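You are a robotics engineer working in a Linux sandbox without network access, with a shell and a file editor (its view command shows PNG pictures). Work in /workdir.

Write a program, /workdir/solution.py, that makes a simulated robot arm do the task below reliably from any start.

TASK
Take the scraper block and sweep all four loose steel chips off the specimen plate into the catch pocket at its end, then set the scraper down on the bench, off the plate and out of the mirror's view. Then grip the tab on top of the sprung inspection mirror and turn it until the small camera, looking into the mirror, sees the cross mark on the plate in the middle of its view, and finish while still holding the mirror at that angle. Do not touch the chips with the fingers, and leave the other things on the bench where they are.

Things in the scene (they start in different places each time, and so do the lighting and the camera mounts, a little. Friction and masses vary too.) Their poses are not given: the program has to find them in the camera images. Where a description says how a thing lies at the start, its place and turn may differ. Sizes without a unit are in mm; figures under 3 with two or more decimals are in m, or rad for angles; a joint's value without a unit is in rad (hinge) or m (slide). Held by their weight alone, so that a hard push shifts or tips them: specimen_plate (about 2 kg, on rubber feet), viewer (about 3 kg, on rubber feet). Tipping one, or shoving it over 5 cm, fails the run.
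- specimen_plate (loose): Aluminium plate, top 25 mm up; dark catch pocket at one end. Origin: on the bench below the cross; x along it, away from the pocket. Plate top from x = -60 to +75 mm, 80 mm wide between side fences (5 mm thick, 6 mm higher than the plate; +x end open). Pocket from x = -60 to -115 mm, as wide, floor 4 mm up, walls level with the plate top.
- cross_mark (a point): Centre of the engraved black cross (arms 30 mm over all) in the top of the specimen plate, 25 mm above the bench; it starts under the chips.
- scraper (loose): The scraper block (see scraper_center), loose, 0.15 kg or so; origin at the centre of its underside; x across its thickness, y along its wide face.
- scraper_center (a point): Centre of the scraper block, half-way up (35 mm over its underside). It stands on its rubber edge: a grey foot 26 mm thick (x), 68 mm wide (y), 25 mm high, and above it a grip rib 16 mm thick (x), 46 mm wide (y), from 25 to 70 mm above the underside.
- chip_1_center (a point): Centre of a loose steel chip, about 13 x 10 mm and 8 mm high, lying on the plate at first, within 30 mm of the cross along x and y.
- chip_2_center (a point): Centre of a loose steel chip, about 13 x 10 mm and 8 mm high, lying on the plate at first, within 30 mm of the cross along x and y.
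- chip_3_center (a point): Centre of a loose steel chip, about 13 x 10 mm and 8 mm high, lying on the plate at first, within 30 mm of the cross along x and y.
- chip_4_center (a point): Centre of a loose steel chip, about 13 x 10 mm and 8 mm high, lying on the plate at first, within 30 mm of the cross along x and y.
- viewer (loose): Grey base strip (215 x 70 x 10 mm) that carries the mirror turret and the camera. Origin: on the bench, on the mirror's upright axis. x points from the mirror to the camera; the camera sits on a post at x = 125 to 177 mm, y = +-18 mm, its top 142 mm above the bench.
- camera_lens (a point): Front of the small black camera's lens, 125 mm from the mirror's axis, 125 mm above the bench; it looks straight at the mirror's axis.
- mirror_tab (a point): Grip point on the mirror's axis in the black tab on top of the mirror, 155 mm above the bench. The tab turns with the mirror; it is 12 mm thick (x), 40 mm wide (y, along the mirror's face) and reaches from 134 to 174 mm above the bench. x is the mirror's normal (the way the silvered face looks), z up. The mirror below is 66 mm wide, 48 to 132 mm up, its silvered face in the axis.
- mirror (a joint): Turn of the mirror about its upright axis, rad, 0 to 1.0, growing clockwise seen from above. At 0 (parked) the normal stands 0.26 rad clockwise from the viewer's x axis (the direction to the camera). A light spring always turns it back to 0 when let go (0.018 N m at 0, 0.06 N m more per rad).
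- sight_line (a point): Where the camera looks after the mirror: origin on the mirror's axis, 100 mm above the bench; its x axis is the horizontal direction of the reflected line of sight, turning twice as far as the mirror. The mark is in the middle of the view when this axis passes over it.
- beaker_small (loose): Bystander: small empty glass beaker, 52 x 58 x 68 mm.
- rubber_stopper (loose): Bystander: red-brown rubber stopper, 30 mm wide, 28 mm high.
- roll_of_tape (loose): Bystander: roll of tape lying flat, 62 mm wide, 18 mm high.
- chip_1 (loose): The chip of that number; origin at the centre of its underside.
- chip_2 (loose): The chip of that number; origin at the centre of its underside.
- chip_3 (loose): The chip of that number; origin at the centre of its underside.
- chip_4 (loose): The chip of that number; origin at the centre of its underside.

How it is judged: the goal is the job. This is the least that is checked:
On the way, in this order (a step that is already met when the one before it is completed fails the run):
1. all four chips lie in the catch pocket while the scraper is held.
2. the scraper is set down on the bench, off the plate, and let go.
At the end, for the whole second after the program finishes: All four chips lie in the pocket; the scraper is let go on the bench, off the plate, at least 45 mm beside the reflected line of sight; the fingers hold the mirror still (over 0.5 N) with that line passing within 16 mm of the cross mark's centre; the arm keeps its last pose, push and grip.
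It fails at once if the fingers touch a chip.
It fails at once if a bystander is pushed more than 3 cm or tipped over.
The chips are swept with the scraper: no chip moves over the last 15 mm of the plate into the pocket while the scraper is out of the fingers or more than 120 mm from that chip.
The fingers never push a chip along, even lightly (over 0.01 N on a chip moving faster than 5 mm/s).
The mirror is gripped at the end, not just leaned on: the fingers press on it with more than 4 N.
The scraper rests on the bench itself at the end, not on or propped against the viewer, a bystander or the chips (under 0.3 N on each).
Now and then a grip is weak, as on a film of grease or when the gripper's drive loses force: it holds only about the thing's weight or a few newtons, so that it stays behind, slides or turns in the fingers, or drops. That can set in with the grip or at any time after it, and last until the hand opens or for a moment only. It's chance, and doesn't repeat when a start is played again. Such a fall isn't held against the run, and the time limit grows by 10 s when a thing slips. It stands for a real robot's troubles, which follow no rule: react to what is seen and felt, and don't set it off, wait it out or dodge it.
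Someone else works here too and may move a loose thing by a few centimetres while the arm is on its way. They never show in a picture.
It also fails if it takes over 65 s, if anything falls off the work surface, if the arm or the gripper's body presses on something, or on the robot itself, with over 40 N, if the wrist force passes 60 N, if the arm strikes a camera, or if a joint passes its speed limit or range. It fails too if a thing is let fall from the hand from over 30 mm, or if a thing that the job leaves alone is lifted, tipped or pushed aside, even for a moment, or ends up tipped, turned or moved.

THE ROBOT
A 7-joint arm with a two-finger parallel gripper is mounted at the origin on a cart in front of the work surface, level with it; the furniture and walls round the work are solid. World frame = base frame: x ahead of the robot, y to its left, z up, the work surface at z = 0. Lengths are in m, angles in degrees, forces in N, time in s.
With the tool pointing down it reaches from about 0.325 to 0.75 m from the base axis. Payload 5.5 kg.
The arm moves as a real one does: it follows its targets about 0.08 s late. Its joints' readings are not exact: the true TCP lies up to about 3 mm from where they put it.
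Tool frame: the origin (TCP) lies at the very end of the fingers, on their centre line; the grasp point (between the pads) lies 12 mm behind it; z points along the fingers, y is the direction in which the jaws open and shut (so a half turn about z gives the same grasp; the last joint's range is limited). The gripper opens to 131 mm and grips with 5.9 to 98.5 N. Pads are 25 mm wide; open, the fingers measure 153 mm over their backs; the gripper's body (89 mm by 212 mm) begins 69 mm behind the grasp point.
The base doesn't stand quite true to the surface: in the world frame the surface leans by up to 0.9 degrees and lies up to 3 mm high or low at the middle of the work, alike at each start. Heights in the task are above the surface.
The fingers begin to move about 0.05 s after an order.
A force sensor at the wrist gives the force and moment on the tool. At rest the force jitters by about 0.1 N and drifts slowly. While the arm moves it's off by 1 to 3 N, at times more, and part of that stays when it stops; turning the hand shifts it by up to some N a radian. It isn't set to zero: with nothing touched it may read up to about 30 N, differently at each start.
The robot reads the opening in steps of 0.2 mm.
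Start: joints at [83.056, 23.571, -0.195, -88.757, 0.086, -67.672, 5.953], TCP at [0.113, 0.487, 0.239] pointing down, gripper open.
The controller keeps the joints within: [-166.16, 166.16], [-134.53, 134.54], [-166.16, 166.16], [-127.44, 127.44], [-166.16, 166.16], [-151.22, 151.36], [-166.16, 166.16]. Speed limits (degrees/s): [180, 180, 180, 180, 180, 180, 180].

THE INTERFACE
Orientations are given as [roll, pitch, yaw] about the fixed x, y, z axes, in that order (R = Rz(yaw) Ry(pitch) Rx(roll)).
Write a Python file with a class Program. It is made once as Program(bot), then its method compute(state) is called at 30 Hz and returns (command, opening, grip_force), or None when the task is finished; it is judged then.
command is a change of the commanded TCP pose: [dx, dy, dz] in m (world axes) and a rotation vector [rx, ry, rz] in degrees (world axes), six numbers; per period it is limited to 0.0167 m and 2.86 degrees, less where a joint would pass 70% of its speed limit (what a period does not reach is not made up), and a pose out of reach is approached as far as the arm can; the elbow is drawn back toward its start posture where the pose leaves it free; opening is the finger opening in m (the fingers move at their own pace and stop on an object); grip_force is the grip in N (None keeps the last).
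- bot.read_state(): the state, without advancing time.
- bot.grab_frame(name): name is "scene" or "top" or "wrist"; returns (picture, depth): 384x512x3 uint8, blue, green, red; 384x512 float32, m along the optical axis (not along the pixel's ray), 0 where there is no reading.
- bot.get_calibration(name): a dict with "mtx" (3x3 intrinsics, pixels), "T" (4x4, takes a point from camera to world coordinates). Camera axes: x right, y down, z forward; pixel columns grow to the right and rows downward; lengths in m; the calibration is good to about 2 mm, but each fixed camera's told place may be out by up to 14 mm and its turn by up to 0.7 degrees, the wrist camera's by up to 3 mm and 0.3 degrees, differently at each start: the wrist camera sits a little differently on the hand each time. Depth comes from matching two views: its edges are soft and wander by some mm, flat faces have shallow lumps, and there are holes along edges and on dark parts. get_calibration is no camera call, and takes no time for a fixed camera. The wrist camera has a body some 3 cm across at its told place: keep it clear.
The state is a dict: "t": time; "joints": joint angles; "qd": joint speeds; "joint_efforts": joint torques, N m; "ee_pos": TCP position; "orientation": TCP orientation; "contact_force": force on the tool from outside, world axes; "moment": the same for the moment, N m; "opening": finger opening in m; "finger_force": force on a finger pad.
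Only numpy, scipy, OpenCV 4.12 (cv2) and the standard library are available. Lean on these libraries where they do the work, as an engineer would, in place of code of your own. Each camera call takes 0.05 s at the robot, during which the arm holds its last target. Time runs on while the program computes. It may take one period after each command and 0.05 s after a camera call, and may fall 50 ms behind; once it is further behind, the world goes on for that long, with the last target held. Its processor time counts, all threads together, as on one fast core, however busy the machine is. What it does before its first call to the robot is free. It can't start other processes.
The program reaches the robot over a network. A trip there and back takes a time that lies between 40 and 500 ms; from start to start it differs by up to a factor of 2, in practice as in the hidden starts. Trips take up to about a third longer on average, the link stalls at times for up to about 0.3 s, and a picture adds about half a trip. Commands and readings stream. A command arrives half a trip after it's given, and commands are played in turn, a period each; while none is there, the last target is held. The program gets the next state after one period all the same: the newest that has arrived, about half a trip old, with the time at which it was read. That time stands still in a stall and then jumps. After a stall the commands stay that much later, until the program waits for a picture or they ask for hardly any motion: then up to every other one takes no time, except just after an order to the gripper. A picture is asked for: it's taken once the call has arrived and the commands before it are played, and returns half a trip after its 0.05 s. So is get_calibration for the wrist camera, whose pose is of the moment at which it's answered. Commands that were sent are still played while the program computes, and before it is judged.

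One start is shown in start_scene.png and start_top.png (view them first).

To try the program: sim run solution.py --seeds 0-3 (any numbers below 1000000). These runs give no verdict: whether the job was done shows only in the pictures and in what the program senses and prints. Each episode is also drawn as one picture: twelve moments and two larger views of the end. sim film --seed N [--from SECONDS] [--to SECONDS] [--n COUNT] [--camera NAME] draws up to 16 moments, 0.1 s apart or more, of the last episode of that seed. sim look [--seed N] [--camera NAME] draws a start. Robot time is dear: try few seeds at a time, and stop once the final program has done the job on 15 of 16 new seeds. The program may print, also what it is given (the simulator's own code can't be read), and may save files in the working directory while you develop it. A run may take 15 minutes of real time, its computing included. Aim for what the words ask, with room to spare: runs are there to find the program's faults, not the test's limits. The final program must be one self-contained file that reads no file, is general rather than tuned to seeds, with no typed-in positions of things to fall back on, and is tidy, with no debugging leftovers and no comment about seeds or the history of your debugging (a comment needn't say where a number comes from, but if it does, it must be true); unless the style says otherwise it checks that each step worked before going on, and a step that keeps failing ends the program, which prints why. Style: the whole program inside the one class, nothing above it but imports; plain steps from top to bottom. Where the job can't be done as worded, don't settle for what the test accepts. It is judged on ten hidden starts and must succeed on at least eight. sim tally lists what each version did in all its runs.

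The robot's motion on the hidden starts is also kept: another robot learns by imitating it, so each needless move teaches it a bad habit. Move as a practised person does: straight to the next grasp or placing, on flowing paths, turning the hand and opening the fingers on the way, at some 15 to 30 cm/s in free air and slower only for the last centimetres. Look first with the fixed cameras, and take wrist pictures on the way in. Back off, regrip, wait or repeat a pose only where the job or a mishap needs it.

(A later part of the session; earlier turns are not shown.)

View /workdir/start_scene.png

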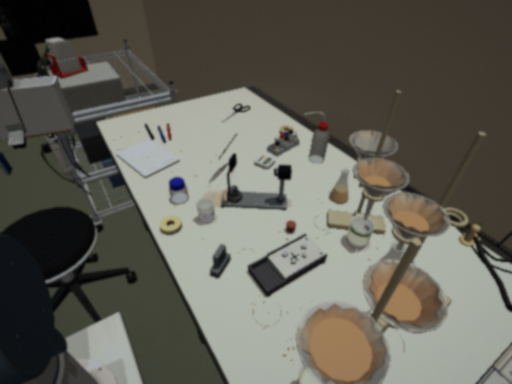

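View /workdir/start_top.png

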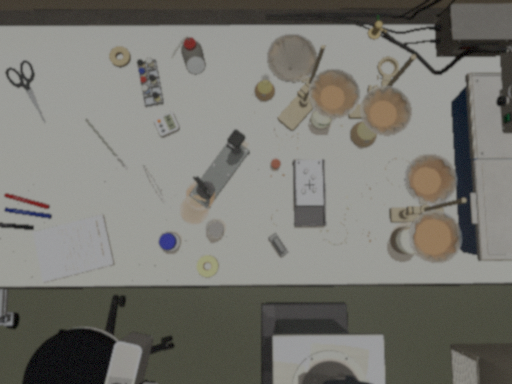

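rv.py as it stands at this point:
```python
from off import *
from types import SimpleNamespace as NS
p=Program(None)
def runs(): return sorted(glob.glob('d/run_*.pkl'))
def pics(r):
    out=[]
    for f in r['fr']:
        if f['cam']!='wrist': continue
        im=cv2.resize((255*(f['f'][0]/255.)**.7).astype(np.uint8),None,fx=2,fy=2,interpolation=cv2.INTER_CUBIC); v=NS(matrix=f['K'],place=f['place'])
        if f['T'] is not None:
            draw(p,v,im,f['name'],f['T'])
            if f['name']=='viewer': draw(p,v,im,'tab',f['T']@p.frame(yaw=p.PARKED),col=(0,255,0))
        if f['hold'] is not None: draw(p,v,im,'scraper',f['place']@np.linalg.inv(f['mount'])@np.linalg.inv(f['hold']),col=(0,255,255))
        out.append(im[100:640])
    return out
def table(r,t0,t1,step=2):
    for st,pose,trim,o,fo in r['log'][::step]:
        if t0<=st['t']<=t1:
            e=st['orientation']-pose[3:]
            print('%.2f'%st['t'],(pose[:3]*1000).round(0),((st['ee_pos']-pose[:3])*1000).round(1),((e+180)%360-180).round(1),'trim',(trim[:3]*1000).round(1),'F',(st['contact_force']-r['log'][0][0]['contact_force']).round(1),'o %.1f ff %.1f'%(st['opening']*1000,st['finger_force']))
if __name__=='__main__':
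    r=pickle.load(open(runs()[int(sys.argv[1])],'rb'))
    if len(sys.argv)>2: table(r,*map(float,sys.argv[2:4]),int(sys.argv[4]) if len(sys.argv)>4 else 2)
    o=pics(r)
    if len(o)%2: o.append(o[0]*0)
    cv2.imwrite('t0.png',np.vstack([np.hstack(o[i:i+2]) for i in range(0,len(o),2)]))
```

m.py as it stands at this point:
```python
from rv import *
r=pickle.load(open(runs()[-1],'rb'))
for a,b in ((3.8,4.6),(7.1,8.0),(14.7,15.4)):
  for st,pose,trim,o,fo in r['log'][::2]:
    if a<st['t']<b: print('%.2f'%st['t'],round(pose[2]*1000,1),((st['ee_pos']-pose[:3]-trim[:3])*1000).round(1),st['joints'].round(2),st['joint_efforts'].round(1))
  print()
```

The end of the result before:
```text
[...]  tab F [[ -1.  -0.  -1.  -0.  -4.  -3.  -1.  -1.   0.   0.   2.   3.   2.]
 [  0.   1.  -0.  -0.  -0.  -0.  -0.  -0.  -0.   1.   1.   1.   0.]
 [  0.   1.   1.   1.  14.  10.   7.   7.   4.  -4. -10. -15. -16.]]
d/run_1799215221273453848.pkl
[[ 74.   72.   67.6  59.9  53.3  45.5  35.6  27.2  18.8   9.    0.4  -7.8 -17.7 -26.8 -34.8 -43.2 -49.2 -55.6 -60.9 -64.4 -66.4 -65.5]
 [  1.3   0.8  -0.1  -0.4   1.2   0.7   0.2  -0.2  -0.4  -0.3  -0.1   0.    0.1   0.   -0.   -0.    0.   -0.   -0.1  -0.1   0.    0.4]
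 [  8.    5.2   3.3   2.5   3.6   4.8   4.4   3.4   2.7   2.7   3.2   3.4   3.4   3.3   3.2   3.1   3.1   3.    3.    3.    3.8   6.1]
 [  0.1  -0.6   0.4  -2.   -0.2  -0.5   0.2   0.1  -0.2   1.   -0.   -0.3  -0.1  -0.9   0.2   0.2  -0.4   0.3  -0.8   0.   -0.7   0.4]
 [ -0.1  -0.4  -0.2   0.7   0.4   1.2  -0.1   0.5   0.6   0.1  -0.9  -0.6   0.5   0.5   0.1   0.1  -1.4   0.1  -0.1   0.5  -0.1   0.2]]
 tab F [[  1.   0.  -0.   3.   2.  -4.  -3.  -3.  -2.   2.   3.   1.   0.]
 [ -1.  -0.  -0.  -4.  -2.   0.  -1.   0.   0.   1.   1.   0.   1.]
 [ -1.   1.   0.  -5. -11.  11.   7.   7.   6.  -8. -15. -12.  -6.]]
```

View /workdir/pics/film_20_7.png

```bash
cd /workdir; python3 rv.py -3 6.3 9.8 2; cat > m.py <<'E'
from rv import *
r=pickle.load(open(runs()[-3],'rb'))
for st,pose,trim,o,fo in r['log'][::3]:
    if 6.3<st['t']<9.8 or st['t']>14.8: print('%.2f'%st['t'],((st['ee_pos']-pose[:3]-trim[:3])*1000).round(1),(trim[:3]*1000).round(1),st['joints'].round(2),st['joint_efforts'].round(1),st['contact_force'].round(1))
E
python3 m.py
```

View /workdir/t0.png

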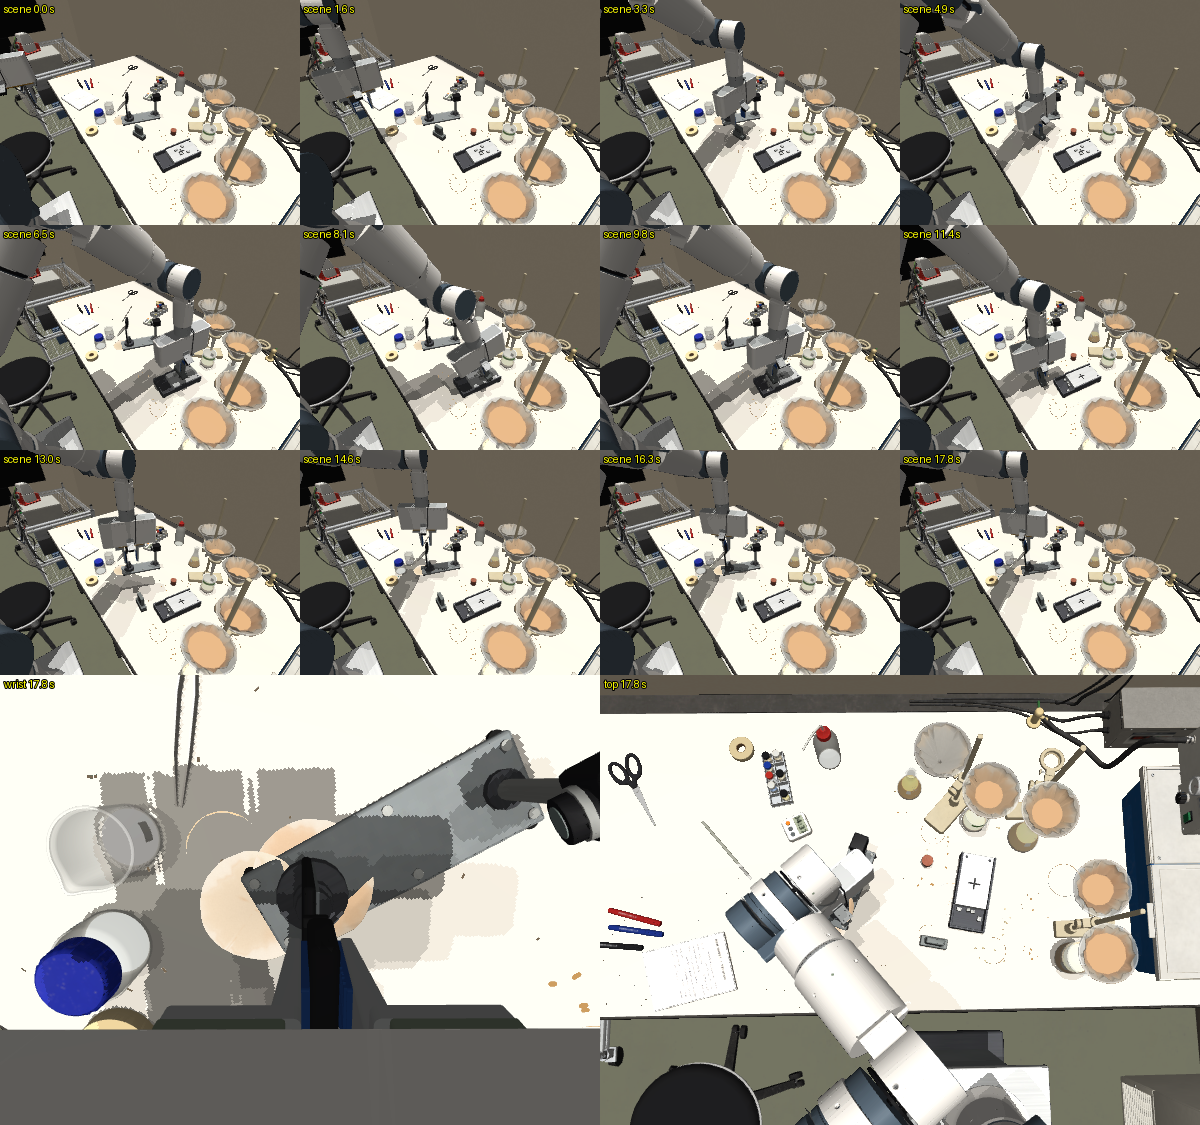

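```text
6.34 [600.  18.  85.] [-1.3 -0.2  1. ] [ 0.2 -0.1 -0.1] trim [-0.4  0.3  0.4] F [-0.3  0.3 -0.9] o 16.0 ff 15.0
6.59 [601.  18.  84.] [-1.3  0.2  0.6] [ 0.7 -0.  -0. ] trim [-0.3  0.3  0.3] F [ 0.   0.2 -1.1] o 16.0 ff 15.0
6.67 [604.  17.  84.] [-3.3  1.   0.9] [ 2.3 -0.1  0. ] trim [-0.4  0.3  0.2] F [-0.7  0.2 -0.5] o 16.0 ff 15.0
6.72 [609.  16.  83.] [-5.3  1.9  1.7] [ 4.8 -0.2  0. ] trim [-0.6  0.2  0.1] F [-0.2 -0.3 -0.5] o 16.0 ff 15.0
6.79 [616.  15.  83.] [-9.5  3.1 -0.6] [ 7.9 -0.3  0.1] trim [-0.6  0.2  0.1] F [ 0.6 -1.5 -0.4] o 16.0 ff 15.0
6.87 [624.  14.  82.] [-14.2   4.5  -3.3] [10.1 -0.3  0.1] trim [-0.6  0.2  0.1] F [-0.9  0.1 -1.8] o 16.0 ff 15.0
6.92 [631.  12.  80.] [-16.3   4.4  -2.3] [11.6 -0.3  0.1] trim [-0.6  0.2  0.1] F [-0.1 -1.  -0.7] o 16.0 ff 15.0
6.99 [639.  11.  79.] [-16.    4.2  -0.7] [11.5 -0.3  0.1] trim [-0.6  0.2  0.1] F [-0.7 -1.   0.1] o 16.0 ff 15.0
7.07 [644.  10.  78.] [-12.7   4.5   2.9] [ 9.7 -0.3  0.3] trim [-0.6  0.2  0.1] F [-3.  -0.4 -0.8] o 16.0 ff 15.0
7.12 [648.   9.  76.] [-8.1  5.4  7.1] [ 7.7 -0.4  0.5] trim [-0.6  0.2  0.1] F [-0.4  0.6  1.2] o 16.0 ff 15.0
7.20 [650.   9.  74.] [-4.3  6.   6.6] [ 4.6 -0.3  0.6] trim [-0.6  0.2  0.1] F [-1.2 -0.5 -0.5] o 16.0 ff 15.0
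7.26 [650.   9.  71.] [-2.2  6.4  5.7] [ 2.6 -0.2  0.7] trim [-0.6  0.2  0.1] F [-0.4  0.1 -0.9] o 16.0 ff 15.0
7.33 [650.   9.  68.] [-0.5  6.6  4.1] [ 1.1 -0.2  0.6] trim [-0.6  0.2  0.1] F [-0.4  1.2 -1.9] o 16.0 ff 15.0
7.40 [650.   9.  66.] [1.  6.4 3.3] [ 0.4 -0.2  0.6] trim [-0.7 -0.3  0.1] F [-0.5  0.4 -2.3] o 16.0 ff 15.0
7.46 [650.   9.  64.] [1.9 5.4 4.1] [ 0.1 -0.2  0.5] trim [-1.  -0.7  0.1] F [-0.1 -0.3 -1.4] o 16.0 ff 15.0
7.53 [650.   9.  63.] [2.6 4.9 4.4] [-0.3 -0.3  0.4] trim [-1.4 -1.2  0.1] F [-0.3  0.2 -0.4] o 16.0 ff 15.0
7.60 [648.   9.  62.] [3.1 3.3 2.7] [-1.  -0.2  0.2] trim [-1.7 -1.7  0.1] F [ 0.2  1.4 -0.5] o 16.0 ff 15.0
7.66 [646.   9.  62.] [4.5 1.  0.9] [-2.3 -0.1  0.1] trim [-1.8 -2.   0.1] F [-0.3  0.5 -1.8] o 16.0 ff 15.0
7.72 [641.  10.  63.] [ 6.7 -1.6 -0.7] [-4.3  0.1 -0. ] trim [-1.7 -2.1  0.2] F [ 2.4  1.6 -0.9] o 16.0 ff 15.0
7.80 [636.  11.  63.] [ 5.8 -7.9 -3.6] [-5.6  0.5 -0.5] trim [-1.5 -1.9  0.4] F [ 3.1  2.2 -0.2] o 16.0 ff 15.0
7.87 [630.  12.  63.] [ 7.6 -8.5 -2.9] [-6.8  0.5 -0.6] trim [-1.5 -1.9  0.4] F [2.4 3.4 0. ] o 16.0 ff 15.0
7.93 [624.  14.  63.] [ 8.2 -8.6 -2.5] [-7.2  0.5 -0.6] trim [-1.5 -1.9  0.4] F [ 1.   2.  -2.5] o 16.0 ff 15.0
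7.99 [618.  15.  63.] [ 9.8 -9.  -1.3] [-7.9  0.4 -0.6] trim [-1.5 -1.9  0.4] F [0.1 0.3 1.4] o 16.0 ff 15.0
8.06 [613.  16.  63.] [10.5 -9.2 -0.4] [-8.   0.4 -0.7] trim [-1.5 -1.9  0.4] F [-0.4  1.6  0.1] o 16.0 ff 15.0
8.12 [607.  17.  63.] [10.8 -9.3  0.2] [-8.   0.3 -0.7] trim [-1.5 -1.9  0.4] F [ 0.4  1.9 -0.5] o 16.0 ff 15.0
8.19 [601.  18.  62.] [10.9 -9.4  0.1] [-8.   0.3 -0.8] trim [-1.5 -1.9  0.4] F [ 0.6  1.5 -1.2] o 16.0 ff 15.0
8.26 [595.  19.  62.] [10.5 -9.2 -0.6] [-7.8  0.3 -0.8] trim [-1.5 -1.9  0.4] F [ 1.3 -0.6 -0.5] o 16.0 ff 15.0
8.33 [590.  20.  62.] [ 9.9 -9.   1.1] [-6.9  0.2 -0.8] trim [-1.5 -1.9  0.4] F [-0.   0.4 -2. ] o 16.0 ff 15.0
8.39 [585.  21.  61.] [11.4 -9.   2. ] [-6.2  0.2 -0.8] trim [-1.5 -1.9  0.4] F [ 0.2  0.7 -1.9] o 16.0 ff 15.0
8.47 [580.  22.  61.] [ 9.5 -8.7  0.7] [-4.   0.2 -0.9] trim [-1.5 -1.9  0.4] F [ 0.6  1.1 -1.4] o 16.0 ff 15.0
8.53 [576.  23.  61.] [ 9.1 -8.9 -0.3] [-2.3  0.2 -0.9] trim [-1.5 -1.9  0.4] F [ 0.4  0.5 -1. ] o 16.0 ff 15.0
8.59 [572.  24.  61.] [ 8.3 -8.9 -1.3] [-1.   0.2 -0.9] trim [-1.4 -1.7  0.5] F [ 1.2  1.1 -0.4] o 16.0 ff 15.0
8.67 [568.  25.  61.] [ 7.7 -8.5 -1.7] [-0.2  0.2 -0.8] trim [-1.1 -1.2  0.8] F [-1.  -0.9 -0.6] o 16.0 ff 15.0
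8.73 [565.  25.  61.] [ 9.3 -7.9 -2.2] [-0.1  0.2 -0.6] trim [-0.9 -0.7  1.1] F [ 6.8 -1.8  2.6] o 16.0 ff 15.0
8.80 [562.  26.  61.] [ 5.4 -7.8 -2.2] [ 0.2  0.3 -0.5] trim [-0.8 -0.2  1.4] F [ 0.3 -2.1  0.7] o 16.0 ff 15.0
8.86 [561.  26.  62.] [ 2.6 -6.  -2.3] [ 0.4  0.3 -0.3] trim [-0.6  0.3  1.8] F [-0.5 -0.  -1.7] o 16.0 ff 15.0
8.93 [560.  26.  63.] [ 0.8 -3.3 -2.4] [ 0.3  0.2 -0.1] trim [-0.5  0.7  1.9] F [-0.4 -0.  -1.7] o 16.0 ff 15.0
8.99 [560.  26.  65.] [-0.1 -1.4 -3.4] [0.2 0.1 0.1] trim [-0.4  1.   2. ] F [ 0.3  0.9 -1.4] o 16.0 ff 15.0
9.07 [560.  26.  69.] [-0.8 -0.  -5.1] [ 0.1 -0.   0.2] trim [-0.3  1.1  2. ] F [-0.5  0.4 -1.7] o 16.0 ff 15.0
9.12 [560.  26.  72.] [-0.3  0.8 -7.2] [-0.1 -0.1  0.3] trim [-0.2  1.   2. ] F [-0.1 -0.2 -2.7] o 16.0 ff 15.0
9.20 [560.  26.  75.] [ 0.5  1.2 -7.2] [-0.2 -0.1  0.3] trim [-0.3  0.8  2. ] F [ 1.4  0.  -2.1] o 16.0 ff 15.0
9.26 [560.  26.  77.] [-1.2  1.5 -6.6] [-0.  -0.1  0.3] trim [-0.2  0.5  2. ] F [-0.  -0.1 -3. ] o 16.0 ff 15.0
9.32 [560.  26.  78.] [-2.3  1.7 -4.2] [ 0.1 -0.   0.3] trim [0.1 0.3 2. ] F [ 0.  -0.3 -1.8] o 16.0 ff 15.0
9.40 [560.  26.  78.] [-1.5  2.3 -1. ] [ 0.  -0.   0.3] trim [ 0.4 -0.   2. ] F [-0.4  0.3 -1.3] o 16.0 ff 15.0
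9.46 [560.  26.  78.] [-0.4  2.3  0.7] [-0.1 -0.   0.3] trim [ 0.5 -0.4  1.9] F [-0.2 -0.  -1.4] o 16.0 ff 15.0
9.72 [560.  26.  79.] [ 0.9 -0.6  0.8] [-0.1 -0.  -0. ] trim [ 0.5 -0.4  1.7] F [-0.2  0.  -1.1] o 16.0 ff 15.0
9.78 [558.  28.  80.] [ 2.8 -2.5 -0.2] [-0.1 -0.  -0.1] trim [ 0.3 -0.3  1.6] F [-0.1  0.3 -1.3] o 16.0 ff 15.0
6.55 [-0.3 -0.7  0.5] [-0.3  0.3  0.3] [  9.36  42.65  -2.72 -85.03   0.33 -47.92 -72.19] [-11.1 -50.    3.5  25.1  -5.4   2.5   0.7] [ 1.2 -4.2 -0.6]
6.67 [-3.   0.7  0.7] [-0.4  0.3  0.2] [  9.36  42.66  -2.63 -85.04   0.26 -47.8  -72.15] [ -6.5 -59.7   2.   13.2  -5.8   3.6   0.7] [ 0.6 -4.2 -0. ]
6.76 [-6.2  2.1  1.1] [-0.6  0.2  0.1] [  9.4   42.63  -2.66 -85.46   0.11 -46.49 -71.97] [  30.9 -113.8  -30.9   -4.3   -5.     5.5    0.7] [ 2.6 -6.2  1.1]
6.87 [-13.6   4.2  -3.4] [-0.6  0.2  0.1] [ 10.78  42.26  -3.96 -88.62   0.07 -40.98 -71.33] [  41.3 -122.9  -40.9   -2.2   -5.9    7.7    0.8] [ 0.4 -4.2 -1.4]
6.97 [-14.7   3.8  -1.5] [-0.6  0.2  0.1] [ 13.95  41.54  -7.21 -93.58  -0.02 -31.43 -70.04] [ 35.3 -72.5 -36.2   2.4  -4.8   6.4   0.8] [-0.  -4.9  1.5]
7.07 [-12.1   4.3   2.8] [-0.6  0.2  0.1] [ 18.52  41.76 -11.69 -99.     0.02 -19.73 -68.26] [ 20.4   9.7 -34.2  11.4   5.    5.7   0.7] [-1.7 -4.7 -0.3]
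7.17 [-4.9  5.6  7. ] [-0.6  0.2  0.1] [  23.42   43.68  -16.51 -103.22    1.34   -8.26  -66.87] [ -8.6  -9.  -18.   12.1   4.5   2.3   0.6] [ 1.1 -4.6 -0.4]
7.26 [-1.6  6.2  5.6] [-0.6  0.2  0.1] [  26.69   46.23  -19.52 -105.63    3.42   -0.67  -66.53] [-24.7 -66.3 -13.5  14.6   2.    1.3   0.5] [ 1.  -4.3 -0.4]
7.36 [0.8 6.6 3.6] [-0.7 -0.   0.1] [  28.08   48.03  -20.68 -106.62    5.11    3.32  -66.67] [-11.5 -76.7 -22.4  10.1   1.6   2.5  -0.7] [ 1.4 -3.3 -1.6]
7.46 [2.9 6.1 4. ] [-1.  -0.7  0.1] [  28.13   48.65  -20.78 -106.72    6.06    4.49  -67.28] [-10.4 -51.8 -27.9   4.    3.1   4.3  -0.7] [ 1.2 -4.7 -1. ]
7.56 [4.5 6.1 3.7] [-1.5 -1.5  0.1] [  28.17   48.98  -20.8  -106.76    6.94    5.06  -67.88] [-10.9 -43.  -30.2   3.4   2.9   4.1  -0.7] [ 1.7 -3.4 -0.2]
7.66 [6.3 3.  0.7] [-1.8 -2.   0.1] [  28.1    49.31  -20.87 -106.82    7.7     5.22  -68.44] [-14.9 -61.6 -27.5   8.1   2.    0.7  -0.7] [ 1.  -3.9 -1.4]
7.76 [ 7.4 -2.7 -3.1] [-1.5 -1.9  0.4] [  27.81   49.24  -20.84 -106.68    7.89    3.93  -68.95] [ -29.2 -137.2    1.8   26.2   -2.1   -3.5   -0.7] [ 1.8 -3.1 -1.5]
7.87 [ 9.1 -6.6 -3.3] [-1.5 -1.9  0.4] [  26.43   47.91  -19.91 -105.26    7.2    -1.1   -69.42] [ -34.7 -122.2    8.2   25.8   -6.2   -4.3   -0.7] [ 3.8 -1.   0.5]
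7.96 [10.9 -7.  -2.3] [-1.5 -1.9  0.4] [  24.17   46.14  -17.93 -103.13    5.82   -7.78  -69.84] [-23.  -96.3   4.2  26.2  -5.   -2.6  -0.7] [ 2.5 -3.7  0. ]
8.06 [12.  -7.3 -0.8] [-1.5 -1.9  0.4] [  21.21   44.55  -15.24 -100.22    4.51  -15.77  -70.39] [-14.8 -83.7   3.5  26.   -4.9  -2.2  -0.7] [ 1.  -2.7  0.6]
8.16 [12.4 -7.5 -0.2] [-1.5 -1.9  0.4] [ 18.22  43.7  -12.41 -96.97   3.61 -23.7  -71.02] [-12.3 -80.    3.2  26.6  -5.1  -2.2  -0.7] [ 2.  -2.9 -1. ]
8.26 [12.  -7.3 -1. ] [-1.5 -1.9  0.4] [ 15.35  43.62  -9.63 -93.49   3.01 -31.36 -71.63] [-10.8 -57.1   2.8  27.9  -5.4  -2.4  -0.7] [ 2.6 -5.  -0.1]
8.37 [12.1 -7.1  1.5] [-1.5 -1.9  0.4] [ 12.5   43.85  -6.83 -89.5    2.51 -39.33 -72.15] [ -8.  -26.1   4.2  26.6  -5.3  -2.   -0.7] [ 2.9 -4.9 -1.8]
8.47 [11.  -6.8  0.4] [-1.5 -1.9  0.4] [ 10.28  44.73  -4.54 -86.09   2.15 -45.71 -72.45] [  1.2 -54.   -1.1  21.1  -5.3  -0.6  -0.7] [ 1.9 -3.2 -1. ]
8.56 [10.2 -7.  -1.2] [-1.5 -1.9  0.4] [  8.99  45.38  -3.15 -84.2    1.94 -49.47 -72.54] [  6.3 -72.1  -3.8  16.4  -5.   -0.1  -0.7] [ 2.5 -3.6 -1.3]
8.67 [ 8.8 -7.4 -2.5] [-1.1 -1.2  0.8] [  8.61  45.44  -2.57 -83.95   1.87 -50.93 -72.55] [   5.9 -114.     1.4    4.5   -5.5   -0.4   -0.4] [ 0.3 -5.2 -0.1]
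8.76 [ 9.1 -7.5 -3.5] [-0.9 -0.5  1.3] [  8.7   45.19  -2.43 -84.55   1.79 -50.85 -72.56] [  14.7 -119.7    2.7    2.5   -4.3    1.4   -0.2] [ 3.6 -4.6  2.5]
8.86 [ 3.1 -6.2 -4.1] [-0.6  0.3  1.8] [  8.98  44.54  -2.35 -85.8    1.81 -50.57 -72.55] [  11.9 -107.9    4.5   11.8   -3.8    2.4   -0.3] [ 0.8 -4.4 -1.3]
8.96 [ 0.7 -3.2 -4.7] [-0.4  0.9  2. ] [  9.26  43.94  -2.22 -86.64   1.81 -50.13 -72.55] [   7.3 -102.4    3.2   11.5   -3.7    2.    -0.3] [ 1.6 -3.7 -0.6]
9.07 [-0.5 -1.1 -7.1] [-0.3  1.1  2. ] [  9.37  43.48  -2.1  -87.07   1.81 -49.94 -72.55] [   8.7 -105.3    4.    11.9   -5.5    1.6    0.4] [ 0.8 -3.9 -1.2]
9.17 [ 0.9  0.2 -9.2] [-0.2  0.9  2. ] [  9.37  43.12  -1.95 -87.11   1.69 -49.97 -72.41] [   4.6 -111.1    3.7   14.9   -5.5   -3.4    0.7] [ 3.4 -4.3 -2.3]
9.26 [-1.   0.9 -8.5] [-0.2  0.5  2. ] [  9.37  42.69  -1.83 -87.12   1.52 -50.59 -72.23] [  -2.8 -106.6    4.    24.6   -5.5   -2.     0.7] [ 1.3 -4.5 -2.6]
9.36 [-2.5  1.7 -4.8] [0.3 0.1 2. ] [  9.37  42.23  -1.7  -87.04   1.36 -51.26 -72.04] [-13.6 -99.8   4.7  28.1  -5.5  -1.8   0.7] [ 0.6 -4.5 -1.1]
9.46 [-0.9  2.7 -1.2] [ 0.5 -0.4  1.9] [  9.3   41.95  -1.55 -86.8    1.21 -51.61 -71.89] [-14.5 -97.    3.9  25.5  -5.5  -2.    0.7] [ 1.1 -4.4 -0.9]
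9.74 [ 1.2 -0.9 -1.3] [ 0.4 -0.3  1.6] [  8.89  41.92  -1.33 -86.68   0.99 -51.77 -71.68] [-10.6 -99.1   4.1  26.9  -5.4  -2.2   0.7] [ 1.1 -4.3 -0.6]
14.83 [0.5 0.3 5.4] [-0.2 -0.   0.8] [ 35.1   47.02   5.8  -61.37  -4.14 -72.33 -11.74] [-12.6 -61.6   5.5  14.8  -5.8   1.9   0.7] [ 1.7 -4.2  0.3]
14.93 [0.6 0.4 3.1] [-0.3 -0.1  0.8] [ 35.03  47.13   5.91 -61.79  -4.25 -71.77 -11.66] [-12.3 -60.7   5.7  14.6  -5.8   2.    0.7] [ 1.2 -4.2  1.6]
15.02 [0.6 0.3 1.1] [-0.4 -0.2  0.8] [ 34.95  47.19   6.05 -62.07  -4.37 -71.45 -11.58] [-12.1 -60.6   5.7  14.4  -5.8   2.    0.7] [ 1.6 -5.1  0.3]
15.13 [ 0.6  0.1 -0.2] [-0.4 -0.1  0.8] [ 34.84  47.19   6.26 -62.26  -4.54 -71.3  -11.46] [-11.9 -64.7   5.7  14.   -5.8   2.1   0.7] [ 1.5 -4.7  0.8]
15.22 [ 0.5 -0.1 -0.7] [-0.4 -0.1  0.8] [ 34.75  47.19   6.42 -62.34  -4.66 -71.29 -11.39] [-11.8 -70.8   5.7  13.6  -5.7   2.1   0.7] [ 2.  -4.8  0.4]
15.33 [ 0.3 -0.4 -1.5] [-0.4 -0.1  0.9] [ 34.64  47.19   6.63 -62.44  -4.83 -71.28 -11.31] [-10.8 -79.7   4.5  13.9  -5.5   2.1   0.7] [ 1.8 -5.2 -0.7]
15.43 [-0.  -0.  -0.1] [ 0.1 -0.6 -0.6] [ 34.58  47.17   6.73 -62.46  -4.91 -71.28 -11.24] [-11.4 -89.9   7.   12.4  -5.7   2.3   0.7] [ 1.5 -5.5  4.5]
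15.53 [ 0.1  0.1 -0.6] [ 0.  -0.6 -0.1] [ 34.5   47.13   6.9  -62.53  -5.04 -71.25 -11.17] [-12.4 -87.1   5.9  11.   -5.3   3.2   0.7] [-2.1 -5.6 13.8]
15.63 [ 0.4  0.1 -1.6] [-0.2 -0.7  0.8] [ 34.43  47.11   6.98 -62.58  -5.07 -71.23 -10.78] [-11.9 -93.2   5.1   9.8  -5.5   3.9   0.8] [-4.3 -5.4 20.6]
15.72 [ 0.6  0.2 -2.7] [-0.5 -0.7  1.9] [ 34.43  47.11   6.99 -62.58  -5.07 -71.23  -9.89] [ -5.4 -96.8  -1.7  11.1  -3.9   3.6   0.9] [-3.3 -5.5 20.4]
15.82 [ 0.9  0.2 -3.7] [-0.7 -0.7  2.9] [ 34.43  47.1    6.99 -62.58  -5.07 -71.23  -8.11] [  8.3 -99.2 -18.3  15.7   0.3   2.4   0.8] [-3.8 -5.  20.6]
15.93 [ 1.   0.1 -4.8] [-0.9 -0.7  4. ] [ 34.5   47.11   6.84 -62.58  -4.96 -71.19  -5.74] [   9.7 -100.   -21.4   22.     2.     0.7    0.8] [-2.7 -3.4 17.7]
16.03 [ 0.9 -0.2 -5.4] [-1.  -0.6  4.7] [ 34.64  47.13   6.52 -62.56  -4.71 -71.12  -3.3 ] [   9.3 -101.5  -20.4   26.5    1.9   -1.1    0.8] [ 1.5 -1.7 12. ]
16.12 [ 0.8 -0.3 -5.5] [-0.9 -0.5  4.9] [ 34.76  47.17   6.3  -62.52  -4.55 -71.09  -1.38] [   9.  -101.8  -19.9   27.4    1.8   -2.6    0.7] [ 4.2 -1.6  3.7]
16.23 [ 0.7 -0.4 -5.4] [-0.8 -0.4  4.8] [ 34.83  47.2    6.16 -62.46  -4.43 -71.1    0.13] [  10.2 -111.4  -20.7   29.3    1.9   -4.4    0.7] [ 6.3 -2.4 -4.9]
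16.32 [ 0.4 -0.6 -5. ] [-0.5 -0.3  4.5] [ 34.84  47.21   6.12 -62.43  -4.4  -71.13   0.84] [   5.5 -116.8  -13.4   28.5   -0.    -4.8    0.7] [ 7.6 -2.1 -8.1]
16.42 [ 0.  -0.7 -4.7] [-0.3 -0.2  4.2] [ 34.84  47.21   6.12 -62.43  -4.39 -71.14   1.07] [  -2.6 -118.2   -1.9   26.7   -3.1   -4.8    0.7] [ 7.7 -1.8 -7.8]
```

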